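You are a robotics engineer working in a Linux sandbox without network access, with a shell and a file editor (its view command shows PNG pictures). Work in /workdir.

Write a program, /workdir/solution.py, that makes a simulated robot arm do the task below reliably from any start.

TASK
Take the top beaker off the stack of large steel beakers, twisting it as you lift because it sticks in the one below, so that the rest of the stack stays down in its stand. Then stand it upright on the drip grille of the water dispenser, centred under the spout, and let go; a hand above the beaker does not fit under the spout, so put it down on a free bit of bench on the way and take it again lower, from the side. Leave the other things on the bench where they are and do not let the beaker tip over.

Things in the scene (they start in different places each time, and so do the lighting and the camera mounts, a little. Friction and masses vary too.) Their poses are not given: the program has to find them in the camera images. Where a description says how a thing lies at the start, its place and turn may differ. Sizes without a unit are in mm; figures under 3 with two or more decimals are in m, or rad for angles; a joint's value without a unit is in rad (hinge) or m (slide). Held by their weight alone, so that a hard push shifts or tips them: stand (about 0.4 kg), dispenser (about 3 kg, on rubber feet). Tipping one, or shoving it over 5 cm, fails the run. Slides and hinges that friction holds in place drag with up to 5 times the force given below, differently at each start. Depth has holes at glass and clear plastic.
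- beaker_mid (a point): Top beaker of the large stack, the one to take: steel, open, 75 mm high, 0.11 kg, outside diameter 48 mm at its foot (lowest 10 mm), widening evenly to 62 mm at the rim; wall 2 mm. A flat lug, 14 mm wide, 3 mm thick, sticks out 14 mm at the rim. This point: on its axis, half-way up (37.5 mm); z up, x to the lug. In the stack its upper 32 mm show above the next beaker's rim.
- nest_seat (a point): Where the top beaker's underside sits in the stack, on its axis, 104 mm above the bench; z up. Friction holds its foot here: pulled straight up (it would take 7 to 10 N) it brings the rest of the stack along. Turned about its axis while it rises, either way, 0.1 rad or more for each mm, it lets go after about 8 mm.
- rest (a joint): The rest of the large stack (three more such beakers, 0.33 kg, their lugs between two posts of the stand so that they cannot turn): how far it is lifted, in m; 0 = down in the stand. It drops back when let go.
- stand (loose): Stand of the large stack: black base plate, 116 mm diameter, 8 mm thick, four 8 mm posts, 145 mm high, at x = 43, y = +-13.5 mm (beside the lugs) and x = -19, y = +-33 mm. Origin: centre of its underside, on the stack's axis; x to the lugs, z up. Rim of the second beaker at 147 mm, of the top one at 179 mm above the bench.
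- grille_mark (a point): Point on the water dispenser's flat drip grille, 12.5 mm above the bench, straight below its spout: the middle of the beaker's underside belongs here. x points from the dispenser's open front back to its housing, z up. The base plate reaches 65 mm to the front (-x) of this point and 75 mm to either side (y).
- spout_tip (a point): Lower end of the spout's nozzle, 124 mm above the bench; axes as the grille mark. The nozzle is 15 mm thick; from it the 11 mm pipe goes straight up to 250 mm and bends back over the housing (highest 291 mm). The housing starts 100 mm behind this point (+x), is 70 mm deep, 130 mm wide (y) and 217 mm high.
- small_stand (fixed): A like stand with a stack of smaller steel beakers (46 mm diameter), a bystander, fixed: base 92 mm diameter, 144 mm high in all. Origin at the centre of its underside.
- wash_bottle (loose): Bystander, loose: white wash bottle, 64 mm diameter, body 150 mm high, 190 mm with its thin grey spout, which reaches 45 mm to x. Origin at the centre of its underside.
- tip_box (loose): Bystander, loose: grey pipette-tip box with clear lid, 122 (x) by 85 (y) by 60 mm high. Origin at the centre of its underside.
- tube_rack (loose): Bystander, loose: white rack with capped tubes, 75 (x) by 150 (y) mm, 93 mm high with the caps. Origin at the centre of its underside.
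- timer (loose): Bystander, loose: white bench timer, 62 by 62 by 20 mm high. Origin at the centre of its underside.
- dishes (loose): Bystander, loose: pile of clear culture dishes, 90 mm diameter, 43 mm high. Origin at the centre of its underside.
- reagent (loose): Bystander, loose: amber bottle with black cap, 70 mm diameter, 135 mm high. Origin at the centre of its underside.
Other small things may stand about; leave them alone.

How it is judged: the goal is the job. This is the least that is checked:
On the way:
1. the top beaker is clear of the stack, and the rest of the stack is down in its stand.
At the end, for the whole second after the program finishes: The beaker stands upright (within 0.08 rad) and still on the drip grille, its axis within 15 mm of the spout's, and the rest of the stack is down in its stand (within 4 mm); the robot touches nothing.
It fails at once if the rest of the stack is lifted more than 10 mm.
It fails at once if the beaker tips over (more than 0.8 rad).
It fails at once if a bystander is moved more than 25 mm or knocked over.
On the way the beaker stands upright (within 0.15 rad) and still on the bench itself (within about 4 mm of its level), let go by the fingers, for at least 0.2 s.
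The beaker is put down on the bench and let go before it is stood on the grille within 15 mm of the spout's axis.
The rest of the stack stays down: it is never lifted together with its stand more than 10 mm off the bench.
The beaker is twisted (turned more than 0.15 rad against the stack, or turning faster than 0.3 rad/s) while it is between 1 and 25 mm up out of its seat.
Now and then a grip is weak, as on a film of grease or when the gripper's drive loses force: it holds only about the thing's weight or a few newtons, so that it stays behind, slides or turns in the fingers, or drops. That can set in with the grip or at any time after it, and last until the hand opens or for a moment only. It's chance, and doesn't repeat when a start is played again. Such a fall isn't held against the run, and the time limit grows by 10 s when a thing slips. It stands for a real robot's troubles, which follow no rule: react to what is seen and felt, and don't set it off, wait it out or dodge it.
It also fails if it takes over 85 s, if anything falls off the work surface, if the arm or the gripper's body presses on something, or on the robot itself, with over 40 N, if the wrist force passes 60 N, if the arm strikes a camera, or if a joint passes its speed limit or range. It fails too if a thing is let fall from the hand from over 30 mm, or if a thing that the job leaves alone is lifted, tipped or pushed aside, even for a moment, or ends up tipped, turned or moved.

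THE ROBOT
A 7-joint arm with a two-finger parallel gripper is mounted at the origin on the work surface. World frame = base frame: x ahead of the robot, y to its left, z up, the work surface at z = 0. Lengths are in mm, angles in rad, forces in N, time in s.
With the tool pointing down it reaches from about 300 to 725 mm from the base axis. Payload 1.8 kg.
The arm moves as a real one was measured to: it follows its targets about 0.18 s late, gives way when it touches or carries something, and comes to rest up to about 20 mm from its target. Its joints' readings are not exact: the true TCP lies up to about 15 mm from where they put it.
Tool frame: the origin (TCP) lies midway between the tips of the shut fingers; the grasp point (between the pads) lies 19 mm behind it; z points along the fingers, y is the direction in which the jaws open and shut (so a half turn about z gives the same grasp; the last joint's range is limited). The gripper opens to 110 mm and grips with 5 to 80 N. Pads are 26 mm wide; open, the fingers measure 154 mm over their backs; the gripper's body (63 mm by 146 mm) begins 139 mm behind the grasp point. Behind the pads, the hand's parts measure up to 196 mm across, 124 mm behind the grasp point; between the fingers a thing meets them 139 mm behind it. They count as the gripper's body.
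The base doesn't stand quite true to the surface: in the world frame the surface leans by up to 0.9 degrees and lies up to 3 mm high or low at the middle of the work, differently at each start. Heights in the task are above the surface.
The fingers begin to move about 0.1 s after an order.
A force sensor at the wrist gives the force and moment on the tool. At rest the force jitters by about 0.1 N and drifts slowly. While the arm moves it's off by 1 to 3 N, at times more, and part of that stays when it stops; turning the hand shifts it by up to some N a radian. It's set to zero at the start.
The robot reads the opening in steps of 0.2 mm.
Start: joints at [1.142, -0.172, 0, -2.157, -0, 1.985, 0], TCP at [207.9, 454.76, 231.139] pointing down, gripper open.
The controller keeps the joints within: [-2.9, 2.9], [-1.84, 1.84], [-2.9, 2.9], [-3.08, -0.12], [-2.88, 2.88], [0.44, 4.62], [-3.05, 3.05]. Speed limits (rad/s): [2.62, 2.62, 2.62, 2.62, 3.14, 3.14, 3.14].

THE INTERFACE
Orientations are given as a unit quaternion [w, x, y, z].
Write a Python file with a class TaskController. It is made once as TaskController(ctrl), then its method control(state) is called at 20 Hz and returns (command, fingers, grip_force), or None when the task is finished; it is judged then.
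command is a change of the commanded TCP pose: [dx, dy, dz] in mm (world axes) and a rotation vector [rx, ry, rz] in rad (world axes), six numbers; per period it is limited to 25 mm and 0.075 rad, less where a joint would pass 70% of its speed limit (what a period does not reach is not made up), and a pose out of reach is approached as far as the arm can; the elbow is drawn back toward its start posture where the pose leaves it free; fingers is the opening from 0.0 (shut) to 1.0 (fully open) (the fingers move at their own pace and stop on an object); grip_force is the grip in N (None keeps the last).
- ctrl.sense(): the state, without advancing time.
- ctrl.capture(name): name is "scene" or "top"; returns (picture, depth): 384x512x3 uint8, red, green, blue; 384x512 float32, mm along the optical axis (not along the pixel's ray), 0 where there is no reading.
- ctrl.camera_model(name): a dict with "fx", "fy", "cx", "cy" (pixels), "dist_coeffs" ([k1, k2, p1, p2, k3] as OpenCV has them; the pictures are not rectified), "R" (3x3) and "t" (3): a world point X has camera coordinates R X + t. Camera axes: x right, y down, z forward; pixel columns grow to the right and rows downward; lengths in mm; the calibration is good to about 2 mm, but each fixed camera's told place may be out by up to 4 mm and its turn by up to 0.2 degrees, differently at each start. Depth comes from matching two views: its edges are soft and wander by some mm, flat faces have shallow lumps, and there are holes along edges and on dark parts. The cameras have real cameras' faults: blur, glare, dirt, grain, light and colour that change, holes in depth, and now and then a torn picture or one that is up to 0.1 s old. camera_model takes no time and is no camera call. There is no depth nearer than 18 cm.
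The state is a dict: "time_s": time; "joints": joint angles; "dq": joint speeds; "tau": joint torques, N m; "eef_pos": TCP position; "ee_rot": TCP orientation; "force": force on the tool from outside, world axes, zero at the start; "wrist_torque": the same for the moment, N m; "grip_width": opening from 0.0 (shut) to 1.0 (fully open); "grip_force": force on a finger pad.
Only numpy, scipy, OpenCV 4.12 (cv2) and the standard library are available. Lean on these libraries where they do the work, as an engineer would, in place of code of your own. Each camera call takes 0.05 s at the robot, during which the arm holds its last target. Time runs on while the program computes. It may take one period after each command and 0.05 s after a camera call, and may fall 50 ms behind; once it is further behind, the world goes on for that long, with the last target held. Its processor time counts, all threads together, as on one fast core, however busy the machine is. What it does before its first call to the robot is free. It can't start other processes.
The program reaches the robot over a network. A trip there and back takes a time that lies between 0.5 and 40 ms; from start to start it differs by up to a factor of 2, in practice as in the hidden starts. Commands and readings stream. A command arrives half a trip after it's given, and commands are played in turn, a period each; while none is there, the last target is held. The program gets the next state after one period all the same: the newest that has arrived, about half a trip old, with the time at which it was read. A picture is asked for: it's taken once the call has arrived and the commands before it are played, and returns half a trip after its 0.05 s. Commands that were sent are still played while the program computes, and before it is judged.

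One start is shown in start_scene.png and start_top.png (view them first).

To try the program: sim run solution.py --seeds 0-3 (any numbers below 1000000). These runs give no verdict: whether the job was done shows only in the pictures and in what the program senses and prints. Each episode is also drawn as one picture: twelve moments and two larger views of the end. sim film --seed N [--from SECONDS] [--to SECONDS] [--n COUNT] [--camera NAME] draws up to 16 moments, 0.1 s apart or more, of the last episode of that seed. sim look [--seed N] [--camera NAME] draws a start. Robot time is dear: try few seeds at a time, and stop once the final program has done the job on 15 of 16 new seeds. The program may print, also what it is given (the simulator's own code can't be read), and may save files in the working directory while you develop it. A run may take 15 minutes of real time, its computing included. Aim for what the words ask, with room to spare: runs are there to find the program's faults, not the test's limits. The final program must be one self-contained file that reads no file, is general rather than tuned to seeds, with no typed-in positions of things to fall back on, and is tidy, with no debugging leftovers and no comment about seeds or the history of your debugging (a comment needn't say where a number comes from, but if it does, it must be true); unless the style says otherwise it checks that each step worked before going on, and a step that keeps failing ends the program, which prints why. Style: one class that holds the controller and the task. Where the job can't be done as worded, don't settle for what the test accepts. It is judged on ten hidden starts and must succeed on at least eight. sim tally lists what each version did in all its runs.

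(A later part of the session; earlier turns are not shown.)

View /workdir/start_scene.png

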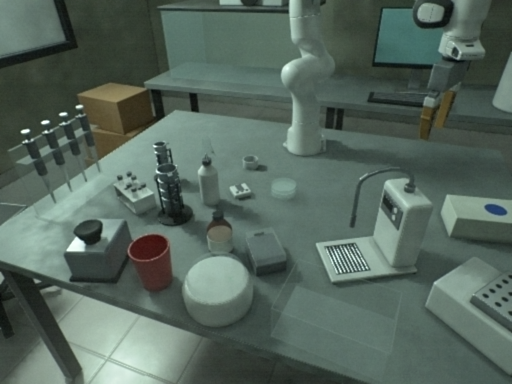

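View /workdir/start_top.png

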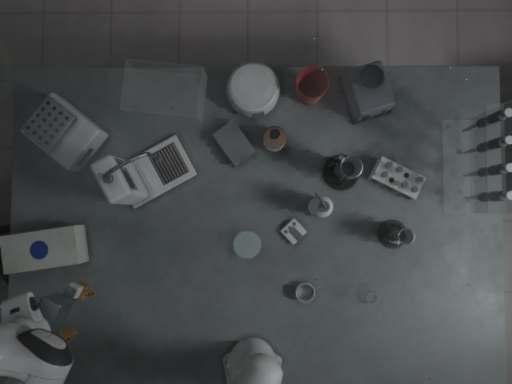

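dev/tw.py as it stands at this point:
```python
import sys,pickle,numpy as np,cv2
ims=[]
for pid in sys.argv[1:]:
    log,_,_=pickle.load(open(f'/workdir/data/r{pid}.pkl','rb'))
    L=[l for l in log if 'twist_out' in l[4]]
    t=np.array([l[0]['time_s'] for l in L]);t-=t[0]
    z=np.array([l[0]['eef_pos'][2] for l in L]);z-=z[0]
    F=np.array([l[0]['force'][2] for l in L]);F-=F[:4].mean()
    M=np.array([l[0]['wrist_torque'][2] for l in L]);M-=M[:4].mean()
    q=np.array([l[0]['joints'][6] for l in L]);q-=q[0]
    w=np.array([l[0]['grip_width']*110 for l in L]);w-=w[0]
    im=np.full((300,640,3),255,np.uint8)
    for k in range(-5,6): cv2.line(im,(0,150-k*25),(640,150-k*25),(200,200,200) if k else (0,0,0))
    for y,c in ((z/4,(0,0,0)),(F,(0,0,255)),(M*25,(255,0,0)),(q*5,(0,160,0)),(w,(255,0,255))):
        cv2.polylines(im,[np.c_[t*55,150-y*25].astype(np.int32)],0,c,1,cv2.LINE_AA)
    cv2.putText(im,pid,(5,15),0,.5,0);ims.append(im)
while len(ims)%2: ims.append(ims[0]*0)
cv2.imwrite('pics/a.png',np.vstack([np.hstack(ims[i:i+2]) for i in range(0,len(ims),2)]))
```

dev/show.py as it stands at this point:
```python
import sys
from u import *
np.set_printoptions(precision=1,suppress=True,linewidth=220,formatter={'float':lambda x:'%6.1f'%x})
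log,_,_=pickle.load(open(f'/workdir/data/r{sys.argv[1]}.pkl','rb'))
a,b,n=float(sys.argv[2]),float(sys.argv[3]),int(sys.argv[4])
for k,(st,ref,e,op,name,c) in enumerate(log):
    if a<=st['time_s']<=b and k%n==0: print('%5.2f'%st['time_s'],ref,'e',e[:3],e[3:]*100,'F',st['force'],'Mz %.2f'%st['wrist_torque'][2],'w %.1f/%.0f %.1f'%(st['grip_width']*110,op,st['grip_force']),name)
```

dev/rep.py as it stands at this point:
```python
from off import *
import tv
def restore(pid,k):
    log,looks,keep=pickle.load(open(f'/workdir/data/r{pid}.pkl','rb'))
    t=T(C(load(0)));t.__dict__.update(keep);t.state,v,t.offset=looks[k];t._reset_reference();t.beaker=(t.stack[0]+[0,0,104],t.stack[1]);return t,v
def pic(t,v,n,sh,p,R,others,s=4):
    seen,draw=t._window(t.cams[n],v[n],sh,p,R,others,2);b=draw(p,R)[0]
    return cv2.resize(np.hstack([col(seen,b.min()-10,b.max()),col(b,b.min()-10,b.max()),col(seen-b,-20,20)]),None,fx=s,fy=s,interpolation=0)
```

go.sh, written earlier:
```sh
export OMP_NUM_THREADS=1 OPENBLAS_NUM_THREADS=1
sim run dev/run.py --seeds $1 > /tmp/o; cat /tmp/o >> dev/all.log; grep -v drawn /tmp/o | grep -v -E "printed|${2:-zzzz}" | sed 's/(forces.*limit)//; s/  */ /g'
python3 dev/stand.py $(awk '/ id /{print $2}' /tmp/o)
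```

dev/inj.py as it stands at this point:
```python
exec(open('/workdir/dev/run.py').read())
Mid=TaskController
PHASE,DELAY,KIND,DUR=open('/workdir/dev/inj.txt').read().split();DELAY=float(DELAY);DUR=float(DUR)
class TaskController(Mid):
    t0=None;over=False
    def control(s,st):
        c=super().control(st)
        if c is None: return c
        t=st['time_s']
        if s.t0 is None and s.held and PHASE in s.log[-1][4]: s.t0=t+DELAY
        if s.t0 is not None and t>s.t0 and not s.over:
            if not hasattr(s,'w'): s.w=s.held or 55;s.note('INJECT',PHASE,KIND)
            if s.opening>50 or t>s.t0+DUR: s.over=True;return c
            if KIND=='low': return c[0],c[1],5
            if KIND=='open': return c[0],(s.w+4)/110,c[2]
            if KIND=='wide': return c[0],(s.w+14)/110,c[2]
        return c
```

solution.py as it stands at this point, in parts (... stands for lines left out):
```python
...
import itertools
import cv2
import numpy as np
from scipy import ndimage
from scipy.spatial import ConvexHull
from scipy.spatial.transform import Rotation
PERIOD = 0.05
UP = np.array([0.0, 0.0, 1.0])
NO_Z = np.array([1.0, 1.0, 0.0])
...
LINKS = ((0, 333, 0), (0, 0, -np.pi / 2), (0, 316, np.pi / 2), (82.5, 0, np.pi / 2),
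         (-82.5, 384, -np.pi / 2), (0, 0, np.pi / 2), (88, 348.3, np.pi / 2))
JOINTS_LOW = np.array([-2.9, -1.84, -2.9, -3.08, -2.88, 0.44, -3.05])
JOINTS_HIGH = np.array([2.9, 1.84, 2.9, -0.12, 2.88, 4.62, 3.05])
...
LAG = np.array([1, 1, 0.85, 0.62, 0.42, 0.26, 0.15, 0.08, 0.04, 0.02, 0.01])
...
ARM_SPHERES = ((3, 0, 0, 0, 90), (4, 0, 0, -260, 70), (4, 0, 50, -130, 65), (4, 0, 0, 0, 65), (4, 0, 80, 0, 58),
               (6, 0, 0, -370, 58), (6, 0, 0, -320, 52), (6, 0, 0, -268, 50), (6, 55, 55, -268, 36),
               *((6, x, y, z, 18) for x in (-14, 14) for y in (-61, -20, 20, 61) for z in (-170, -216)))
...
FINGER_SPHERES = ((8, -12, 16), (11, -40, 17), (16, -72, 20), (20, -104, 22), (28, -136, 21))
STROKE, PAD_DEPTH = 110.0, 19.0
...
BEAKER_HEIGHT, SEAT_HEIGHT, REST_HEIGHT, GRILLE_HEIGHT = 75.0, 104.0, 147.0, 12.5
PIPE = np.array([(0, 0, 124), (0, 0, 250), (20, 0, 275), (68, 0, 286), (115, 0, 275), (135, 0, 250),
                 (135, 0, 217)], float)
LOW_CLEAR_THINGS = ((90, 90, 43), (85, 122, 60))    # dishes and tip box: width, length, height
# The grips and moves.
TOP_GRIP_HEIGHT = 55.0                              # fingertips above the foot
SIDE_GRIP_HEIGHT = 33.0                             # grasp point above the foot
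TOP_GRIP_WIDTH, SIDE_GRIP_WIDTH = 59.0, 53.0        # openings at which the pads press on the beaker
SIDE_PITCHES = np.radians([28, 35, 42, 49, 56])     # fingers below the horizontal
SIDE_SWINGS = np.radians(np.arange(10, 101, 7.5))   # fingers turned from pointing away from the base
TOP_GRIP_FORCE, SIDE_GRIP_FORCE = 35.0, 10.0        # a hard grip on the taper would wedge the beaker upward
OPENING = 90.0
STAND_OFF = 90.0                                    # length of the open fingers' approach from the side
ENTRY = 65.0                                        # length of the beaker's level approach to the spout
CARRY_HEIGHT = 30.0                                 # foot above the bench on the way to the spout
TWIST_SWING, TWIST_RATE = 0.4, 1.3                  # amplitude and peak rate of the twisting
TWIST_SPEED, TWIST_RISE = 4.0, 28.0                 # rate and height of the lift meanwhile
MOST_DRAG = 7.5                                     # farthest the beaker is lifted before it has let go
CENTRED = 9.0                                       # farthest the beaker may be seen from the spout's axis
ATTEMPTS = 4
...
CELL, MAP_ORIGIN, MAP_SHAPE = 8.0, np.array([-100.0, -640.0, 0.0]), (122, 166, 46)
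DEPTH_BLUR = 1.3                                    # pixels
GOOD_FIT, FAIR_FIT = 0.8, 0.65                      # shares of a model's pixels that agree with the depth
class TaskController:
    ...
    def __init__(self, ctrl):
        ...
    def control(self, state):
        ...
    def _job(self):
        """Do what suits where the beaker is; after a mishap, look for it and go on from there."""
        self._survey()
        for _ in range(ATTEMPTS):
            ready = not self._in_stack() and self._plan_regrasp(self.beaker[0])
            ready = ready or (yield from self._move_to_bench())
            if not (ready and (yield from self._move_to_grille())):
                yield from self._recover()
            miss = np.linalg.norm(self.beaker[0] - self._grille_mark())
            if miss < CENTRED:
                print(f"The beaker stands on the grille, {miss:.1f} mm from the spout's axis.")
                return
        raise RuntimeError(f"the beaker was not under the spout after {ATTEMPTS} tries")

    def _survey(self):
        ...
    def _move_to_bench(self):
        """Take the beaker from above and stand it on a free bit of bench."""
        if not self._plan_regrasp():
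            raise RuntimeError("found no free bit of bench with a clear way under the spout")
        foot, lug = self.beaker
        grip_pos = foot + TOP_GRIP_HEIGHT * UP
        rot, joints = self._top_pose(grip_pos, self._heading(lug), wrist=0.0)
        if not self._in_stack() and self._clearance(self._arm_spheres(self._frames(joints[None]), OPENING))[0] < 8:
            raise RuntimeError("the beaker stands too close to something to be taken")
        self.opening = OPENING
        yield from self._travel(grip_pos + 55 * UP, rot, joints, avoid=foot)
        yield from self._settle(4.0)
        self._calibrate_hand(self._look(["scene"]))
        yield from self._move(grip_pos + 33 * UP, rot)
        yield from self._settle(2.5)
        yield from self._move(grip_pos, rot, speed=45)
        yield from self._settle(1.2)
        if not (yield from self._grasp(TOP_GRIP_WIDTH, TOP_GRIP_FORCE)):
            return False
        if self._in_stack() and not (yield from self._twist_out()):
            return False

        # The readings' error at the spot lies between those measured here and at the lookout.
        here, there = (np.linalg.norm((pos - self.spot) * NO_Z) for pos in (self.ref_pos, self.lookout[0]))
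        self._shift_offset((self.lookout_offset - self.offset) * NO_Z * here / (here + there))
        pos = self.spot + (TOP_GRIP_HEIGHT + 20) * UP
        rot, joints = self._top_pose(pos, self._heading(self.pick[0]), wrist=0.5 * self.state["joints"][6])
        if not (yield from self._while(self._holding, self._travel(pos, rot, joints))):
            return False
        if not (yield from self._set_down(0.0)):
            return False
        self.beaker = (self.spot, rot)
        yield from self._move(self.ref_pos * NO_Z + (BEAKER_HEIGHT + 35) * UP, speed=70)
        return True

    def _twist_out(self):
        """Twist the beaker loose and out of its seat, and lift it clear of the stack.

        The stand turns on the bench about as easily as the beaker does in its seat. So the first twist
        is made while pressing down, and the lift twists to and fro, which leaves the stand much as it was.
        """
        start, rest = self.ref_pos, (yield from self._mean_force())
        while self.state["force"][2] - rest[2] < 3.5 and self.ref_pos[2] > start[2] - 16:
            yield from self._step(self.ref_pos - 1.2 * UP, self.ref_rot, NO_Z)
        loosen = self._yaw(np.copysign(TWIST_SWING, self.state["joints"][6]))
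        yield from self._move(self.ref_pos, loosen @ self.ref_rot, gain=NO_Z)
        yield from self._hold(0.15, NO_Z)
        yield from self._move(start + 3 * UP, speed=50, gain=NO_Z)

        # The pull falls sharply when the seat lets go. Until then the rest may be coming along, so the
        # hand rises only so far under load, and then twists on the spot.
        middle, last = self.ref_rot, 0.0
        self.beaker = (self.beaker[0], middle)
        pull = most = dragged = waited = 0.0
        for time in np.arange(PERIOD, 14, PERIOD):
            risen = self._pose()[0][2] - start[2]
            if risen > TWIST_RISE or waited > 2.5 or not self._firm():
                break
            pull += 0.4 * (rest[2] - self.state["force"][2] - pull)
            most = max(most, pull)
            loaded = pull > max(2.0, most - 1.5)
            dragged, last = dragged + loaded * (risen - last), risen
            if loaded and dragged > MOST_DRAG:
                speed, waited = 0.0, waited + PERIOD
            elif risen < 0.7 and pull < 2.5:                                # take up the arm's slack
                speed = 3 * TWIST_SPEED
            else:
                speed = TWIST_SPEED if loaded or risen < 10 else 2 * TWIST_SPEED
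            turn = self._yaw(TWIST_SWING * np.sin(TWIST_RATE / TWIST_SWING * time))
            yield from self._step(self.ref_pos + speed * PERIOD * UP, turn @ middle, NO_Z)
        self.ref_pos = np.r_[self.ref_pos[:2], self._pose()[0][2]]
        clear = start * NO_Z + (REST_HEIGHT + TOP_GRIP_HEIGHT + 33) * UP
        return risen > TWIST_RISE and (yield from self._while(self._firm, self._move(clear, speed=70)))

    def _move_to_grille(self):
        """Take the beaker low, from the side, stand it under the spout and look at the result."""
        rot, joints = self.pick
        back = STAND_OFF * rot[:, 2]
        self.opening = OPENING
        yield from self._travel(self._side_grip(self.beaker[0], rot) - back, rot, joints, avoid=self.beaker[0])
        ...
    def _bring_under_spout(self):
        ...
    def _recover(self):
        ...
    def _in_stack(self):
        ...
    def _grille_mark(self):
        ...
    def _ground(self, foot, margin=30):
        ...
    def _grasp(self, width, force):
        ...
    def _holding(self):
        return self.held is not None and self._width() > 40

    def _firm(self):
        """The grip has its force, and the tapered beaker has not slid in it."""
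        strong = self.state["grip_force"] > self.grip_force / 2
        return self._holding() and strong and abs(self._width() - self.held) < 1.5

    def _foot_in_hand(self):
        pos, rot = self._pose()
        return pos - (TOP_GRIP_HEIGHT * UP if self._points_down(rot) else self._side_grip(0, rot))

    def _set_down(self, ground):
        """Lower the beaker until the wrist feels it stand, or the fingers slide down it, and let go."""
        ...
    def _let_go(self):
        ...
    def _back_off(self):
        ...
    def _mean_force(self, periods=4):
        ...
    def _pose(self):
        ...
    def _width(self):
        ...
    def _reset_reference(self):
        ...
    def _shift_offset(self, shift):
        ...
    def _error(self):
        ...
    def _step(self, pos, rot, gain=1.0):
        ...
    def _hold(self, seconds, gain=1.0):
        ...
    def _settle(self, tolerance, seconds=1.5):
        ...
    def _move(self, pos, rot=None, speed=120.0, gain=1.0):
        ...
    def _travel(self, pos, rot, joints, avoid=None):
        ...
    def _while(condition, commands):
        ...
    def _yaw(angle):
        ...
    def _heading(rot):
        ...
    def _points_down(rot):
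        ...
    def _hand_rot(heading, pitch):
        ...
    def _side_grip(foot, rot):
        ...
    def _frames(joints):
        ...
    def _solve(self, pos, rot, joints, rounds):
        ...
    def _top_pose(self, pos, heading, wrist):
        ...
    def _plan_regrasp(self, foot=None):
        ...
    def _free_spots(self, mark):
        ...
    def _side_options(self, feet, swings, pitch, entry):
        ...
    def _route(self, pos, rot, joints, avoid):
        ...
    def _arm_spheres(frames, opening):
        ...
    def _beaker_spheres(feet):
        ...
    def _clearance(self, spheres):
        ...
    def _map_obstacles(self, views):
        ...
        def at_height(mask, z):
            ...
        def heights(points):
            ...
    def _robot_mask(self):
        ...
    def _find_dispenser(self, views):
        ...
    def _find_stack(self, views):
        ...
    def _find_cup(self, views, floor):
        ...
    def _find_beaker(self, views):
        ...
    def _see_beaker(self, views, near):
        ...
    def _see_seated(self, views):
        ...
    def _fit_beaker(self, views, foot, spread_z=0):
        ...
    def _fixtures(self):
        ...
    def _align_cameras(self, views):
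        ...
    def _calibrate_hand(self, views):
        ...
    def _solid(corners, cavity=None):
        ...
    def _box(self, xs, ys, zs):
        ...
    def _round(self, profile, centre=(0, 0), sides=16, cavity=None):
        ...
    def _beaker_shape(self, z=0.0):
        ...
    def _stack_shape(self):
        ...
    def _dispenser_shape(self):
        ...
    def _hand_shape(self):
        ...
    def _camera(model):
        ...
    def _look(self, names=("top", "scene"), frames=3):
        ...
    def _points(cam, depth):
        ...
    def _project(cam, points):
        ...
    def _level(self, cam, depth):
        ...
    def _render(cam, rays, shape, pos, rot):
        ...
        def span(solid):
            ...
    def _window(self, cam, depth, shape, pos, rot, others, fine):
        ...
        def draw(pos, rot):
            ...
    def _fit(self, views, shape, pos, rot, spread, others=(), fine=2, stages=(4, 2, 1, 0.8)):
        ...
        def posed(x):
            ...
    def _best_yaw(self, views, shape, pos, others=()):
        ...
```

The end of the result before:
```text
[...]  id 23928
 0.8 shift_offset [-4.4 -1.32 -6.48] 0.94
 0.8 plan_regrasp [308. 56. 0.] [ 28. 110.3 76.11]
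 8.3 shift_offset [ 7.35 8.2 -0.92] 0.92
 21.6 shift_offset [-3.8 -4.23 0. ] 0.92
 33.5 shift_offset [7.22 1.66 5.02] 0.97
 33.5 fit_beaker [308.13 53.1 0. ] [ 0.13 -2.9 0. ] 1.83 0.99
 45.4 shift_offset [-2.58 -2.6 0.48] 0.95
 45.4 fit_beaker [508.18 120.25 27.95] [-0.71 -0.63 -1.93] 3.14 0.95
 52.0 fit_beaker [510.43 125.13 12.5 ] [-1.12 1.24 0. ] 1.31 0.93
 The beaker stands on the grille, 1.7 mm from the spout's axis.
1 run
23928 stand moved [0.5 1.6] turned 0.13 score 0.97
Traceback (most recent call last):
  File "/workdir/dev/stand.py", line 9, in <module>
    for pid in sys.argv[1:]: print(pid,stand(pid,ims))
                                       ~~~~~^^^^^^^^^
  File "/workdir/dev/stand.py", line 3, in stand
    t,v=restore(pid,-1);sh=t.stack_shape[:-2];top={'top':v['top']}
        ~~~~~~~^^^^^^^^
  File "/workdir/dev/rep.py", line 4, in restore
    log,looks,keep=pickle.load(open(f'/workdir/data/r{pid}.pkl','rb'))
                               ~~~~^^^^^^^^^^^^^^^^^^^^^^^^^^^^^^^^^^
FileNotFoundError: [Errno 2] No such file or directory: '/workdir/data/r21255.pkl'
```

```bash
cd /workdir && sed -i "s/        if c is None:\$/        if st['time_s']>getattr(s,'tmax',84): c=None\n        if c is None:/" dev/run.py && sed -i 's/t0=None;over=False/t0=None;over=False;tmax=float(os.environ.get("TM",0)) or float(open("\/workdir\/dev\/tm.txt").read())/' dev/inj.py && echo 45 > dev/tm.txt && echo "twist_out 5.5 wide 9" > dev/inj.txt; P=dev/inj.py bash dev/go.sh 42 'find_|route'
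sed -i 's/t\*55/t*20/' dev/tw.py; python3 dev/tw.py $(grep ' id ' dev/all.log | tail -2 | awk '{print $2}')
```

View /workdir/pics/a.png

```text
seed 42: ran (46.36 s, 1.32 s of it while the program computed)
 peaks : {'wrist_N': 7.81, 'joint_speed': 0.4}
 id 26210
 0.8 shift_offset [-7.77 -0.48 -2.85] 0.93
 0.8 plan_regrasp [284. 128. 0.] [ 35. 124.26 68.95]
 8.5 shift_offset [9.68 5.36 2.09] 0.94
 19.8 INJECT twist_out wide
 At 19.9 s the beaker slipped or was not where it should be; looking for it.
 19.9 WEAK 60.72 0.46
 21.0 WEAK 71.67 0.04
 22.0 WEAK 71.67 0.15
 23.1 WEAK 71.67 0.11
 26.4 fit_beaker [ 595.37 -151.08 108.05] [3.05 4.58 4.05] 0.0 0.96
 26.4 plan_regrasp [284. 128. 0.] [ 35. 124.26 68.95]
 28.3 shift_offset [1.38 0.65 0.25] 0.89
 37.9 WEAK 56.49 33.68
 At 38.0 s the beaker slipped or was not where it should be; looking for it.
 39.0 WEAK 56.24 33.32
 42.8 fit_beaker [ 598.19 -148.58 109.75] [2.82 2.5 1.69] 0.26 0.94
 42.8 plan_regrasp [284. 128. 0.] [ 35. 124.26 68.95]
 44.8 shift_offset [-0.5 -0.37 0.11] 0.92
1 run
Traceback (most recent call last):
  File "/workdir/dev/stand.py", line 9, in <module>
    for pid in sys.argv[1:]: print(pid,stand(pid,ims))
                                       ~~~~~^^^^^^^^^
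  File "/workdir/dev/stand.py", line 3, in stand
    t,v=restore(pid,-1);sh=t.stack_shape[:-2];top={'top':v['top']}
                                                         ~^^^^^^^
KeyError: 'top'
```

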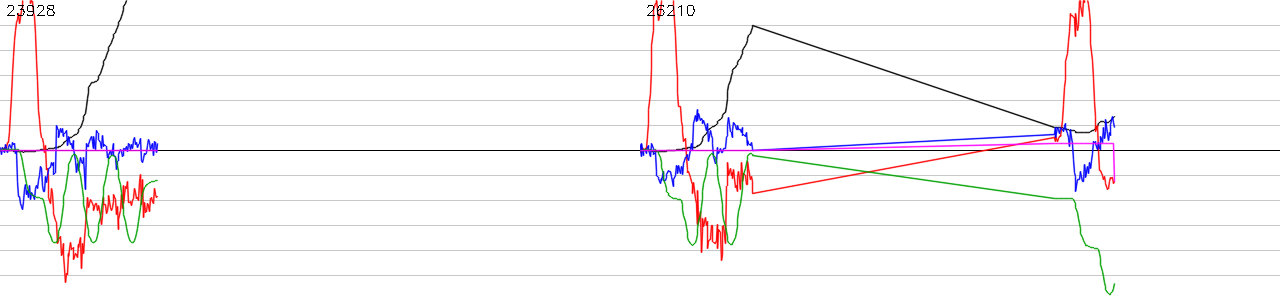

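```bash
cd /workdir && python3 dev/show.py 26210 14.0 15.2 3; echo; python3 dev/show.py 26210 19.5 24.5 6; echo; python3 dev/show.py 26210 32.5 39 3; sim film --seed 42 --from 19.6 --to 39 --n 12 --camera scene
```

```text
14.03 [ 592.3 -155.7  159.0] e [  -1.1    0.2    0.2] [  -0.1    0.2   -0.6] F [   0.4   -0.1   -0.4] Mz -0.00 w 57.7/0 35.0 move_to_bench/grasp/hold
14.18 [ 592.3 -155.7  159.0] e [  -1.1    0.2    0.2] [  -0.1    0.2   -0.6] F [   0.2   -0.3   -0.3] Mz 0.00 w 57.7/0 35.0 move_to_bench/grasp/hold
14.33 [ 593.4 -155.9  158.8] e [   0.0    0.0    0.0] [  -0.0   -0.0   -0.0] F [   0.5    0.0   -0.1] Mz -0.01 w 57.7/0 35.0 move_to_bench/twist_out/mean_force/hold
14.48 [ 593.4 -155.9  156.4] e [  -0.0    0.0   -2.4] [  -0.0    0.0   -0.0] F [   0.6   -0.0   -0.1] Mz -0.02 w 57.7/0 35.0 move_to_bench/twist_out
14.63 [ 593.4 -155.9  152.8] e [  -0.0    0.0   -5.9] [  -0.0    0.0   -0.0] F [   0.0   -0.0    0.9] Mz -0.02 w 57.7/0 35.0 move_to_bench/twist_out
14.78 [ 593.4 -155.9  149.2] e [  -0.1    0.0   -9.5] [  -0.0    0.0   -0.0] F [  -0.6    0.1    3.1] Mz -0.02 w 57.7/0 35.0 move_to_bench/twist_out
14.93 [ 593.4 -155.9  149.2] e [  -0.1    0.1   -9.4] [  -0.0    0.0    4.9] F [  -1.2    0.5    5.4] Mz -0.03 w 57.7/0 35.0 move_to_bench/twist_out/move
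15.08 [ 593.4 -155.9  149.2] e [  -0.2    0.1   -9.4] [   0.2    0.0   17.2] F [  -1.3    0.7    5.9] Mz -0.06 w 57.7/0 35.0 move_to_bench/twist_out/move

19.73 [ 593.4 -155.9  189.2] e [   0.4    0.8   11.7] [   0.3   -0.1   10.3] F [   0.2    0.2   -1.3] Mz -0.02 w 57.7/0 35.0 move_to_bench/twist_out
20.03 [ 593.4 -155.9  179.2] e [  -0.1    0.6   -1.5] [   0.3   -0.0   14.8] F [   0.1   -0.1   -0.3] Mz -0.01 w 70.4/0 0.1 recover/set_down/settle/hold
20.33 [ 593.4 -155.9  179.2] e [  -1.0    0.5   -3.6] [   0.4    0.2    2.8] F [   0.0   -0.5   -0.2] Mz -0.01 w 71.7/0 0.0 recover/set_down/settle/hold
20.63 [ 593.4 -155.9  179.2] e [  -0.8    0.1   -3.5] [   0.4    0.1    0.4] F [   0.1   -0.2   -0.1] Mz -0.01 w 71.7/0 0.0 recover/set_down/mean_force/hold
20.93 [ 593.4 -155.9  174.7] e [  -0.8    0.1   -8.0] [   0.4    0.1   -0.0] F [  -0.1   -0.2   -0.1] Mz -0.00 w 71.7/0 0.0 recover/set_down
21.23 [ 593.4 -155.9  169.3] e [   0.2   -0.2  -12.2] [   0.3   -0.2   -0.1] F [   0.6   -0.1    0.5] Mz -0.01 w 71.7/0 0.2 recover/set_down
21.53 [ 593.4 -155.9  163.9] e [   2.5   -0.5  -13.5] [   0.1   -0.9   -0.1] F [   0.2   -0.3    0.6] Mz -0.01 w 71.7/0 0.3 recover/set_down
21.83 [ 593.4 -155.9  158.5] e [   2.9   -0.2  -13.6] [  -0.0   -1.0   -0.1] F [   0.0    0.1    0.4] Mz -0.01 w 71.7/0 0.2 recover/set_down
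22.13 [ 593.4 -155.9  153.1] e [   1.4   -0.1  -12.8] [  -0.0   -0.5   -0.1] F [   0.2   -0.0    0.3] Mz -0.01 w 71.7/0 0.2 recover/set_down
22.43 [ 593.4 -155.9  147.7] e [   0.4    0.0  -13.1] [   0.0   -0.1   -0.0] F [   0.4    0.2    0.4] Mz -0.01 w 71.7/0 0.2 recover/set_down
22.73 [ 593.4 -155.9  142.3] e [  -0.0    0.1  -13.3] [   0.0    0.0   -0.0] F [   0.5    0.3    0.3] Mz 0.00 w 71.7/0 0.2 recover/set_down
23.03 [ 593.4 -155.9  136.9] e [  -0.1    0.2  -13.3] [   0.0    0.0    0.0] F [   0.3   -0.4    0.1] Mz -0.01 w 71.7/0 0.1 recover/set_down
23.33 [ 593.4 -155.9  137.2] e [   0.6    0.1   -6.9] [  -0.0   -0.2   -0.0] F [   0.3   -0.1    0.3] Mz -0.00 w 71.7/0 0.1 recover/set_down/hold
23.63 [ 593.4 -155.9  137.2] e [   0.7    0.1   -5.9] [  -0.0   -0.2    0.0] F [  -0.2   -0.1    0.2] Mz 0.00 w 74.7/90 0.0 recover/set_down/let_go/hold
23.93 [ 592.7 -156.0  146.8] e [   0.0    0.1    3.7] [   0.0    0.0    0.0] F [   0.0   -0.2    0.1] Mz -0.01 w 90.1/90 0.0 recover/back_off/move
24.23 [ 592.7 -156.1  159.7] e [  -0.1    0.1   16.3] [   0.0    0.1    0.0] F [  -0.3   -0.2   -0.5] Mz 0.01 w 90.1/90 0.0 recover/back_off/move

32.53 [ 595.4 -151.1  163.1] e [   0.1    0.1    0.3] [   0.1    0.3   -0.1] F [   0.4    0.3    0.4] Mz -0.01 w 65.7/62 0.2 move_to_bench/grasp/hold
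32.68 [ 596.8 -150.4  163.1] e [   1.2    0.8    0.2] [   0.1    0.4   -0.1] F [   0.6   -0.1    0.2] Mz -0.01 w 63.0/67 0.2 move_to_bench/grasp/move
32.83 [ 597.5 -150.1  163.1] e [   1.8    1.2    0.2] [   0.1    0.4   -0.1] F [   0.2   -0.0   -0.1] Mz -0.01 w 66.4/67 0.0 move_to_bench/grasp/settle/hold
32.98 [ 597.5 -150.1  163.1] e [   1.8    1.2    0.2] [   0.1    0.4   -0.1] F [   0.0   -0.1   -0.2] Mz -0.00 w 66.7/67 0.0 move_to_bench/grasp/settle/hold
33.13 [ 597.5 -150.1  163.1] e [   1.8    1.1    0.2] [   0.1    0.4   -0.1] F [  -0.1   -0.1    0.0] Mz -0.00 w 66.7/67 0.0 move_to_bench/grasp/settle/hold
33.28 [ 597.5 -150.1  163.1] e [   1.8    0.8    0.3] [   0.1    0.4   -0.2] F [   0.1   -0.1   -0.3] Mz 0.00 w 66.7/67 0.1 move_to_bench/grasp/settle/hold
33.43 [ 597.5 -150.1  163.1] e [   1.6    0.3    0.6] [   0.1    0.3   -0.2] F [   0.1   -0.2   -0.1] Mz -0.00 w 66.7/67 0.1 move_to_bench/grasp/settle/hold
33.58 [ 597.5 -150.1  163.1] e [   0.7    0.1    0.6] [   0.1    0.4   -0.3] F [  -0.0   -0.4   -0.0] Mz -0.01 w 66.7/67 0.0 move_to_bench/grasp/settle/hold
33.73 [ 597.5 -150.1  163.1] e [  -0.5    0.3    0.5] [   0.1    0.5   -0.3] F [   0.3   -0.2   -0.0] Mz -0.01 w 66.7/67 0.0 move_to_bench/grasp/settle/hold
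33.88 [ 597.5 -150.1  163.1] e [  -1.3    0.5    0.4] [   0.2    0.6   -0.3] F [   0.1   -0.0    0.1] Mz 0.01 w 66.7/67 0.0 move_to_bench/grasp/mean_force/hold
34.03 [ 597.5 -150.1  163.1] e [  -1.7    0.6    0.4] [   0.2    0.6   -0.3] F [   0.1   -0.1   -0.1] Mz -0.00 w 66.7/66 0.0 move_to_bench/grasp/hold
34.18 [ 597.5 -150.1  163.1] e [  -1.8    0.6    0.4] [   0.2    0.6   -0.3] F [   0.2    0.0   -0.0] Mz 0.00 w 66.4/63 0.0 move_to_bench/grasp/hold
34.33 [ 597.5 -150.1  163.1] e [  -1.8    0.7    0.4] [   0.2    0.6   -0.3] F [   0.1    0.1    0.0] Mz -0.00 w 64.0/60 0.0 move_to_bench/grasp/hold
34.48 [ 597.5 -150.1  163.1] e [  -1.9    0.6    0.3] [   0.2    0.6   -0.3] F [   0.1    0.1   -0.0] Mz 0.00 w 61.2/58 0.4 move_to_bench/grasp/hold
34.63 [ 597.5 -150.1  163.1] e [  -2.0    0.6    0.3] [   0.2    0.6   -0.3] F [  -0.1   -0.1    0.3] Mz -0.00 w 58.7/0 17.5 move_to_bench/grasp/hold
34.78 [ 597.5 -150.1  163.1] e [  -2.0    0.6    0.3] [   0.2    0.6   -0.3] F [  -0.6   -0.6    0.1] Mz 0.01 w 58.0/0 34.9 move_to_bench/grasp/hold
34.93 [ 599.5 -150.8  162.7] e [   0.0    0.0    0.0] [   0.0    0.0    0.0] F [  -0.5   -0.4    0.3] Mz 0.00 w 58.0/0 34.9 move_to_bench/twist_out/mean_force/hold
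35.08 [ 599.5 -150.8  162.7] e [  -0.0   -0.0   -0.0] [  -0.0    0.0    0.0] F [  -0.5   -0.5    0.2] Mz 0.01 w 58.0/0 34.9 move_to_bench/twist_out/mean_force/hold
35.23 [ 599.5 -150.8  159.1] e [  -0.0   -0.0   -3.6] [   0.0    0.0   -0.0] F [  -0.5   -0.6    0.4] Mz 0.01 w 58.0/0 34.9 move_to_bench/twist_out
35.38 [ 599.5 -150.8  155.5] e [   0.0   -0.0   -7.0] [  -0.0   -0.0    0.0] F [  -0.4   -0.5    1.7] Mz 0.01 w 58.0/0 34.9 move_to_bench/twist_out
35.53 [ 599.5 -150.8  151.9] e [   0.1   -0.0  -10.5] [  -0.0   -0.0    0.0] F [  -0.3   -0.8    3.4] Mz 0.01 w 58.0/0 35.0 move_to_bench/twist_out
35.68 [ 599.5 -150.8  150.7] e [   0.1   -0.0  -11.5] [  -0.0   -0.1    2.5] F [  -0.4   -0.8    4.6] Mz -0.02 w 58.0/0 35.0 move_to_bench/twist_out/move
35.83 [ 599.5 -150.8  150.7] e [   0.2    0.1  -11.5] [   0.0   -0.1   12.4] F [   0.0   -0.4    5.2] Mz -0.01 w 58.0/0 35.0 move_to_bench/twist_out/move
35.98 [ 599.5 -150.8  150.7] e [   0.3    0.2  -11.3] [   0.1   -0.1   22.9] F [   0.2   -1.0    4.4] Mz -0.07 w 58.0/0 35.0 move_to_bench/twist_out/move
36.13 [ 599.5 -150.8  150.7] e [   0.1   -0.4  -11.1] [   0.2   -0.2   21.4] F [  -0.3   -0.7    4.9] Mz -0.07 w 58.0/0 35.0 move_to_bench/twist_out/move
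36.28 [ 599.5 -150.8  150.7] e [  -0.2   -1.7  -11.1] [   0.2   -0.2   11.4] F [  -0.5   -0.6    5.6] Mz -0.06 w 58.0/0 35.0 move_to_bench/twist_out/hold
36.43 [ 599.5 -150.8  151.1] e [  -0.2   -1.7  -10.7] [   0.1   -0.1    4.1] F [   0.5    0.2    5.7] Mz -0.05 w 58.0/0 35.0 move_to_bench/twist_out/move
36.58 [ 599.5 -150.8  154.9] e [  -0.2   -1.6   -6.9] [   0.1   -0.1    1.6] F [  -0.1    0.5    5.9] Mz -0.05 w 58.0/0 35.0 move_to_bench/twist_out/move
36.73 [ 599.5 -150.8  161.6] e [  -0.3   -1.5   -0.4] [   0.1   -0.1    0.5] F [  -0.4    0.7    4.9] Mz -0.05 w 58.0/0 35.0 move_to_bench/twist_out/move
36.88 [ 599.5 -150.8  165.3] e [  -0.5   -1.4    3.1] [   0.1   -0.1   -0.0] F [  -1.1    0.6    2.7] Mz -0.01 w 58.0/0 35.0 move_to_bench/twist_out/move
37.03 [ 599.5 -150.8  166.9] e [  -0.8   -1.0    4.3] [   0.2    0.0   12.5] F [  -0.7    0.7    0.6] Mz -0.01 w 58.0/0 34.9 move_to_bench/twist_out
37.18 [ 599.5 -150.8  168.3] e [  -1.4   -0.1    4.8] [   0.2    0.2   24.6] F [  -0.1   -0.3   -1.0] Mz -0.02 w 58.0/0 34.9 move_to_bench/twist_out
37.33 [ 599.5 -150.8  168.9] e [  -1.2    1.2    5.4] [   0.1    0.3   20.3] F [  -0.4    0.5   -1.2] Mz -0.01 w 58.0/0 34.9 move_to_bench/twist_out
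37.48 [ 599.5 -150.8  169.5] e [  -0.8    1.2    6.0] [   0.0    0.3    8.6] F [  -0.4    0.5   -1.5] Mz 0.01 w 58.0/0 34.9 move_to_bench/twist_out
37.63 [ 599.5 -150.8  170.1] e [  -0.6    0.9    6.6] [  -0.0    0.2   -5.9] F [  -0.1   -0.1   -1.7] Mz -0.01 w 58.0/0 34.9 move_to_bench/twist_out
37.78 [ 599.5 -150.8  170.7] e [  -0.7    0.9    6.9] [   0.0    0.2  -21.5] F [   0.4    0.1   -1.3] Mz 0.02 w 58.0/0 34.9 move_to_bench/twist_out
37.93 [ 599.5 -150.8  171.3] e [  -0.6    1.2    6.8] [  -0.0    0.1  -32.5] F [  -0.6    0.2   -1.4] Mz 0.01 w 56.5/0 33.7 move_to_bench/twist_out
38.08 [ 599.5 -150.8  164.8] e [  -0.6    2.7   -0.6] [  -0.0    0.1  -16.2] F [   0.1   -0.5   -1.1] Mz -0.01 w 56.2/0 33.3 recover/set_down/settle/hold
38.23 [ 599.5 -150.8  164.8] e [  -0.9    2.2   -0.9] [   0.0    0.1   -5.7] F [   0.6   -0.1   -1.2] Mz 0.01 w 56.2/0 33.3 recover/set_down/settle/hold
38.38 [ 599.5 -150.8  164.8] e [  -1.1    1.3   -0.9] [   0.1    0.1   -2.7] F [   0.1   -0.3   -1.5] Mz 0.01 w 56.2/0 33.3 recover/set_down/settle/hold
38.53 [ 599.5 -150.8  164.8] e [  -1.1    1.3   -0.9] [   0.1    0.0   -1.2] F [   0.5   -0.3   -1.4] Mz -0.01 w 56.2/0 33.3 recover/set_down/settle/hold
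38.68 [ 599.5 -150.8  164.8] e [  -1.0    1.4   -0.9] [   0.1    0.0   -0.3] F [   0.7   -0.0   -1.1] Mz -0.00 w 56.2/0 33.3 recover/set_down/mean_force/hold
38.83 [ 599.5 -150.8  163.0] e [  -1.1    1.3   -2.7] [   0.1    0.0   -0.1] F [   0.5    0.0   -1.1] Mz -0.01 w 56.2/0 33.3 recover/set_down
38.98 [ 599.5 -150.8  160.3] e [  -1.1    1.2   -5.4] [   0.1    0.0   -0.0] F [   0.2   -0.3   -1.2] Mz 0.01 w 56.2/0 33.3 recover/set_down
picture: /workdir/pics/part_1_42.png
```

```bash
cd /workdir && export OMP_NUM_THREADS=1; python3 - <<'E'
import pickle,glob,numpy as np,os
for f in sorted(glob.glob('data/r*.pkl'),key=os.path.getmtime):
    log=pickle.load(open(f,'rb'))[0]
    o=[]
    for key in('twist_out','bring_under'):
        w=[l[0]['grip_width']*110 for l in log if key in l[4]]
        o.append('%.1f %.1f..%.1f'%(w[0],min(w),max(w)) if w else '-')
    print(f,o)
E
cat > /tmp/v.py <<'E'
import sys;sys.path.insert(0,'/workdir/dev')
from rep import *
ims=[]
for k in(0,1,2,4):
    t,v=restore('26210',k)
    if k==0: t.offset=t.offset
    f,R,s=t._fit({'scene':v['scene']},t.beaker_shape[:1],t.beaker[0],np.eye(3),(10,10,5,.1,.1,0),t._fixtures());print(k,f,R[:,2]*100,s,t.stack[0])
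    f,R,s=t._fit({'scene':v['scene']},t.stack_shape[:-2],*t.stack,(10,10,5,0,0,.3),[(t.beaker_shape[:1],f,R)]);print('  stand',f,s)
E
python3 /tmp/v.py
```

View /workdir/pics/part_1_42.png

```text
data/r18262.pkl ['57.7 57.7..57.7', '-']
data/r6732.pkl ['57.7 57.7..57.7', '-']
data/r6729.pkl ['57.7 57.7..57.7', '-']
data/r6727.pkl ['57.7 57.7..57.7', '-']
data/r6736.pkl ['57.7 57.7..57.7', '-']
data/r16792.pkl ['57.7 57.7..57.7', '-']
data/r19014.pkl ['57.7 57.7..57.7', '-']
data/r19016.pkl ['57.7 57.7..57.7', '-']
data/r19018.pkl ['57.7 57.7..57.7', '-']
data/r19013.pkl ['57.7 57.7..57.7', '-']
data/r28067.pkl ['57.7 57.7..57.7', '-']
data/r28064.pkl ['57.7 57.7..57.7', '-']
data/r28058.pkl ['57.7 57.7..57.7', '-']
data/r28062.pkl ['57.7 57.7..57.7', '-']
data/r1478.pkl ['57.7 57.7..57.7', '-']
data/r2019.pkl ['57.7 57.7..57.7', '-']
data/r2224.pkl ['57.7 57.7..57.7', '-']
data/r2499.pkl ['57.7 57.7..57.7', '-']
data/r13732.pkl ['57.7 57.7..57.7', '-']
data/r13730.pkl ['57.7 57.7..57.7', '-']
data/r18284.pkl ['56.2 56.0..60.0', '-']
data/r23928.pkl ['57.7 57.7..57.7', '-']
data/r26210.pkl ['57.7 56.5..58.0', '-']
0 [ 591.3 -155.7  106.3] [  2.7   0.6 100. ] 0.9880239520958084 [ 592.3 -155.7    0. ]
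  stand [ 592.1 -155.6    0. ] 0.967843137254902
1 [ 593.3 -155.2  106.2] [ -0.6   0.5 100. ] 0.9693877551020408 [ 592.3 -155.7    0. ]
  stand [ 592.5 -155.4   -0.2] 0.9710610932475884
2 [ 591.8 -153.4  110. ] [ 6.5  5.8 99.6] 0.9740932642487047 [ 592.3 -155.7    0. ]
  stand [ 593.6 -154.7   -0.1] 0.9867394695787831
4 [ 602.  -150.7  108.9] [-7.7  3.5 99.6] 0.9415204678362573 [ 592.3 -155.7    0. ]
  stand [ 598.4 -152.9   -1. ] 0.805945499587118
```

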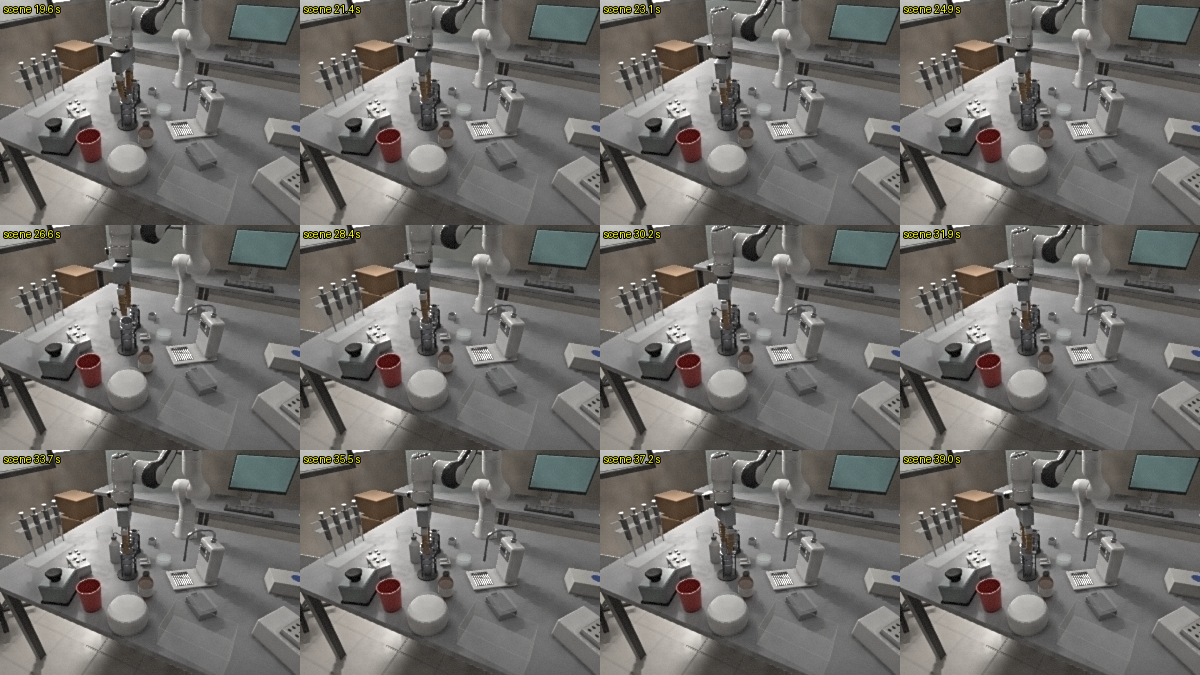

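```bash
cd /workdir && sed -i 's/abs(self._width() - self.held) < 1.5/abs(self._width() - self.held) < 2.5/' solution.py && python3 - <<'E'
import pickle,glob,numpy as np,os
for f in sorted(glob.glob('data/r*.pkl'),key=os.path.getmtime)[-12:]:
    log=pickle.load(open(f,'rb'))[0]
    w=[(l[0]['grip_width']*110,l[0]['grip_force']) for l in log if 'move_to_grille' in l[4] and l[3]==0 and 'grasp' not in l[4]]
    if w: w=np.array(w);print(f,w[0],w.min(0),w.max(0))
E
echo 94 > dev/tm.txt
echo "twist_out 5.5 wide 9" > dev/inj.txt; P=dev/inj.py bash dev/go.sh 42 'find_|route'
echo "move_to_grille/while 2.0 wide 9" > dev/inj.txt; P=dev/inj.py bash dev/go.sh 46 'find_|route'
```

```text
data/r28064.pkl [52.01357466 34.74825868] [52.01357466 34.4771436 ] [52.01357466 34.80840552]
data/r28058.pkl [51.76470588 34.7141239 ] [51.76470588 34.5649294 ] [51.76470588 34.77972075]
data/r28062.pkl [51.76470588 34.70949013] [51.76470588 34.63473216] [51.76470588 34.81859928]
data/r1478.pkl [52.01357466 34.70799951] [52.01357466 34.62326027] [52.01357466 34.82583328]
data/r2019.pkl [52.760181   34.74670172] [52.760181   34.52854822] [52.760181   34.80017776]
data/r2224.pkl [52.26244344 34.66111229] [52.26244344 34.50220182] [52.26244344 34.80672722]
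data/r2499.pkl [52.26244344 34.66366302] [52.26244344 34.61372855] [52.26244344 34.81715395]
data/r13732.pkl [51.76470588 34.73061215] [51.76470588 34.65573988] [51.76470588 34.82419602]
data/r13730.pkl [52.26244344 34.73261759] [52.26244344 34.61767918] [52.26244344 34.81894066]
data/r18284.pkl [53.50678733  9.89311265] [53.50678733  9.68631054] [53.50678733  9.96337544]
data/r23928.pkl [54.00452489  9.92942598] [54.00452489  9.78845923] [54.00452489  9.98806363]
seed 42: stopped at 85.00 s: out of time (85.0 s, 0.96 s of it while the program computed)
 peaks : {'wrist_N': 7.42, 'joint_speed': 0.47}
 id 28949
 0.8 shift_offset [-7.77 -0.48 -2.85] 0.93
 0.8 plan_regrasp [284. 128. 0.] [ 35. 124.26 68.95]
 8.1 shift_offset [9.38 5.05 1.89] 0.92
 19.3 INJECT twist_out wide
 At 19.4 s the beaker slipped or was not where it should be; looking for it.
 19.4 WEAK 60.72 0.46
 20.5 WEAK 71.67 0.08
 21.5 WEAK 71.67 0.47
 22.6 WEAK 71.67 0.37
 25.9 fit_beaker [ 600.11 -156.59 107.22] [ 7.79 -0.93 3.22] 0.52 0.95
 25.9 plan_regrasp [284. 128. 0.] [ 35. 124.26 68.95]
 27.6 shift_offset [2.04 0.38 0.41] 0.88
 At 43.7 s the beaker slipped or was not where it should be; looking for it.
 50.0 fit_beaker [ 599.04 -156.85 107.26] [-1.07 -0.27 0.03] 0.26 0.93
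 50.0 plan_regrasp [284. 128. 0.] [ 35. 124.26 68.95]
 52.2 shift_offset [-0.17 -0.6 -0.38] 0.9
 65.5 shift_offset [-6.27 -2.69 -0. ] 0.9
 77.0 shift_offset [6.52 3.15 2.71] 0.9
 77.0 fit_beaker [275.17 127.37 0. ] [-8.83 -0.63 0. ] 1.83 0.95
1 run
seed 46: ran (52.44 s, 0.83 s of it while the program computed)
 peaks : {'wrist_N': 7.75, 'joint_speed': 0.41}
 id 30937
 0.7 shift_offset [-4.74 -0.81 -6.33] 0.94
 0.7 plan_regrasp [308. 56. 0.] [ 28. 110.3 76.11]
 7.8 shift_offset [ 7.56 7.26 -0.85] 0.93
 20.9 shift_offset [-3.9 -3.75 0. ] 0.93
 32.7 shift_offset [7.49 1.61 4.73] 0.97
 32.7 fit_beaker [307.86 53.55 0. ] [-0.14 -2.45 0. ] 1.83 0.97
 44.7 shift_offset [-2.59 -2.14 0.76] 0.94
 44.7 fit_beaker [506.55 119.25 27.56] [-2.13 -2.02 -2.6 ] 2.88 0.96
 51.1 fit_beaker [511.39 124.27 12.5 ] [0.05 0.44 0. ] 1.31 0.94
 The beaker stands on the grille, 0.4 mm from the spout's axis.
1 run
30937 stand moved [2.  0.9] turned 0.09 score 0.95
Traceback (most recent call last):
  File "/workdir/dev/stand.py", line 9, in <module>
    for pid in sys.argv[1:]: print(pid,stand(pid,ims))
                                       ~~~~~^^^^^^^^^
  File "/workdir/dev/stand.py", line 3, in stand
    t,v=restore(pid,-1);sh=t.stack_shape[:-2];top={'top':v['top']}
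        ~~~~~~~^^^^^^^^
  File "/workdir/dev/rep.py", line 4, in restore
    log,looks,keep=pickle.load(open(f'/workdir/data/r{pid}.pkl','rb'))
                               ~~~~^^^^^^^^^^^^^^^^^^^^^^^^^^^^^^^^^^
FileNotFoundError: [Errno 2] No such file or directory: '/workdir/data/r28949.pkl'
```

```bash
cd /workdir && sed -i 's/loaded = pull > max(2.0, most - 1.5)/loaded = pull > max(3.0, most - 1.5)/' solution.py && python3 - <<'E'
s=open('dev/inj.py').read()
s=s.replace("PHASE in s.log[-1][4]:","(PHASE in s.log[-1][4] or PHASE=='side' and s.grip_force==SIDE_GRIP_FORCE):")
s=s.replace("if KIND=='low': return c[0],c[1],5","if KIND=='low': s.ctrl_low=True;return c[0],c[1],5")
s=s.replace("        c=super().control(st)\n","        if getattr(s,'ctrl_low',0) and not s.over: st=dict(st,grip_force=st['grip_force']/3)\n        c=super().control(st)\n")
open('dev/inj.py','w').write(s)
E
echo 83.5 > dev/tm.txt
echo "twist_out 5.5 wide 9" > dev/inj.txt; P=dev/inj.py bash dev/go.sh 42 'find_|route|WEAK'
echo "side 2.0 wide 0.5" > dev/inj.txt; P=dev/inj.py bash dev/go.sh 14 'find_|route'
```

```text
seed 42: ran (71.32 s, 1.56 s of it while the program computed)
 peaks : {'wrist_N': 8.2, 'joint_speed': 0.47}
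 id 777
 0.8 shift_offset [-7.77 -0.48 -2.85] 0.93
 0.8 plan_regrasp [284. 128. 0.] [ 35. 124.26 68.95]
 8.6 shift_offset [9.74 4.93 1.81] 0.93
 19.8 INJECT twist_out wide
 At 20.0 s the beaker slipped or was not where it should be; looking for it.
 26.5 fit_beaker [ 596.73 -152.2 107.84] [4.42 3.45 3.84] 0.52 0.96
 26.5 plan_regrasp [284. 128. 0.] [ 35. 124.26 68.95]
 28.5 shift_offset [0.78 0.87 0.26] 0.91
 41.0 shift_offset [-5.83 -3.21 -0. ] 0.91
 52.6 shift_offset [6.87 2.57 1.8 ] 0.92
 52.6 fit_beaker [278.28 122.52 0. ] [-5.72 -5.48 0. ] 1.83 0.96
 63.9 shift_offset [-1.69 -2.16 -2.94] 0.94
 63.9 fit_beaker [512.06 121.51 28.87] [-0.76 -3.3 2.65] 0.79 0.94
 69.9 fit_beaker [514.73 128.78 12.5 ] [-0.3 0.87 0. ] 0.79 0.96
 The beaker stands on the grille, 0.9 mm from the spout's axis.
1 run
777 stand moved [-0.7  2.5] turned 0.19 score 0.99
seed 14: ran (70.87 s, 1.57 s of it while the program computed)
 peaks : {'wrist_N': 7.61, 'joint_speed': 0.41}
 id 2915
 0.7 shift_offset [-9.36 -1.48 -0.15] 0.94
 0.7 plan_regrasp [428. 272. 0.] [28. 87.44 71. ]
 8.0 shift_offset [ 8.93 7.65 -0.24] 0.96
 22.6 shift_offset [-6.06 -5.19 0. ] 0.96
 36.0 shift_offset [5.11 4.44 4.81] 0.96
 36.0 fit_beaker [422.48 268.17 0. ] [-5.52 -3.83 0. ] 1.31 1.0
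 43.7 INJECT side wide
 At 43.8 s the beaker slipped or was not where it should be; looking for it.
 43.8 WEAK 56.24 0.04
 44.9 WEAK 58.73 9.91
 45.9 WEAK 58.73 9.91
 49.8 fit_beaker [419.03 251.21 0. ] [ -5.91 -17.43 0. ] 1.57 0.97
 49.8 plan_regrasp [419.03 251.21 0. ] [28. 85.94 71. ]
 53.1 shift_offset [0.57 1.19 0.31] 0.97
 53.1 fit_beaker [418.75 249.98 0. ] [-0.29 -1.23 0. ] 1.57 0.99
 63.6 shift_offset [-3.02 -1.24 -2.28] 0.94
 63.6 fit_beaker [607.18 365.62 27.53] [-0.81 -0.06 1.2 ] 1.57 0.97
 69.5 fit_beaker [610.34 368.13 12.5 ] [0.32 1.58 0. ] 1.31 0.98
 The beaker stands on the grille, 1.6 mm from the spout's axis.
1 run
2915 stand moved [ 3.8 -1. ] turned 0.30 score 0.97
```

```bash
cd /workdir && python3 - <<'E'
s=open('solution.py').read()
def rep(a,b):
    global s
    assert s.count(a)==1,(a,s.count(a));s=s.replace(a,b)
rep("self._while(self._holding, self._travel(pos, rot, joints))","self._while(self._keep_hold, self._travel(pos, rot, joints))")
rep('''    def _foot_in_hand(self):''','''    def _keep_hold(self):
        """High above the bench, tighten a grip that has gone weak; False once the beaker is gone."""
        if not self._firm():
            self.grip_force = FULL_GRIP_FORCE
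        return self._holding()

    def _foot_in_hand(self):''')
rep("OPENING = 90.0\n","OPENING, FULL_GRIP_FORCE = 90.0, 80.0\n")
open('solution.py','w').write(s)
E
echo "side 3.6 low 99" > dev/inj.txt; P=dev/inj.py bash dev/go.sh 15 'find_|route|WEAK'
echo "twist_out 12.3 wide 0.4" > dev/inj.txt; P=dev/inj.py bash dev/go.sh 16 'find_|route'
```

```text
seed 15: ran (78.97 s, 1.93 s of it while the program computed)
 peaks : {'wrist_N': 5.43, 'joint_speed': 0.4}
 id 5813
 0.7 shift_offset [-4.72 1.19 0.74] 0.94
 0.7 plan_regrasp [380. 224. 0.] [ 35. 100.52 48.48]
 8.3 shift_offset [6.83 4.87 0.72] 0.93
 24.2 shift_offset [-4.47 -3.18 -0. ] 0.93
 38.7 shift_offset [3. 3.84 0.71] 0.95
 38.7 fit_beaker [375.71 231.09 0. ] [-4.29 7.09 0. ] 1.83 0.99
 48.7 INJECT side low
 At 48.8 s the beaker slipped or was not where it should be; looking for it.
 56.9 fit_beaker [374.47 230.72 0. ] [-2.26 -1.07 0. ] 1.57 0.99
 56.9 plan_regrasp [374.47 230.72 0. ] [ 35. 101.64 48.48]
 58.6 shift_offset [-0.49 1.45 1.61] 0.95
 58.6 fit_beaker [375.71 231.5 0. ] [1.24 0.78 0. ] 1.57 0.98
 70.6 shift_offset [-2.29 -3.85 -5.78] 0.9
 70.6 fit_beaker [560.98 241.13 29.1 ] [5.33 3.8 6.05] 0.79 0.84
 77.5 fit_beaker [555.19 241.83 12.5 ] [-0.81 0.3 0. ] 0.79 0.98
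 The beaker stands on the grille, 0.9 mm from the spout's axis.
1 run
5813 stand moved [0.1 0. ] turned -0.12 score 0.98
seed 16: ran (58.22 s, 1.32 s of it while the program computed)
 peaks : {'wrist_N': 6.3, 'joint_speed': 0.4}
 id 8662
 0.7 shift_offset [-6.34 -4.72 -4.33] 0.93
 0.7 plan_regrasp [452. 200. 0.] [28. 78.87 61.19]
 7.6 shift_offset [6.8 7.25 2.28] 0.9
 22.8 shift_offset [-3.83 -4.09 -0. ] 0.9
 26.9 INJECT twist_out wide
 27.0 WEAK 62.47 0.0
 At 27.5 s the beaker slipped or was not where it should be; looking for it.
 30.6 fit_beaker [ 569.82 -242.42 84.99] [ -2.58 -3.17 -19.01] 1.05 0.34
 33.7 shift_offset [-2.97 -3.16 -2.28] 0.34
 34.3 fit_beaker [411.46 207.63 0. ] [ 1.74 -3.54 0. ] -0.79 0.97
 34.3 plan_regrasp [411.46 207.63 0. ] [28. 81.78 61.19]
 40.9 shift_offset [7.58 3.59 3.61] 0.96
 40.9 fit_beaker [411.62 206.7 0. ] [ 0.16 -0.92 0. ] -0.79 0.97
 51.6 shift_offset [-1.6 0.19 -2.67] 0.93
 51.6 fit_beaker [617.31 238.84 28.23] [ 0.04 -0.55 2.41] -1.31 0.96
 56.9 fit_beaker [619.57 240.73 12.5 ] [1.16 1. 0. ] -1.31 0.96
 The beaker stands on the grille, 1.5 mm from the spout's axis.
1 run
8662 stand moved [-0.4  0.7] turned 0.03 score 0.97
```

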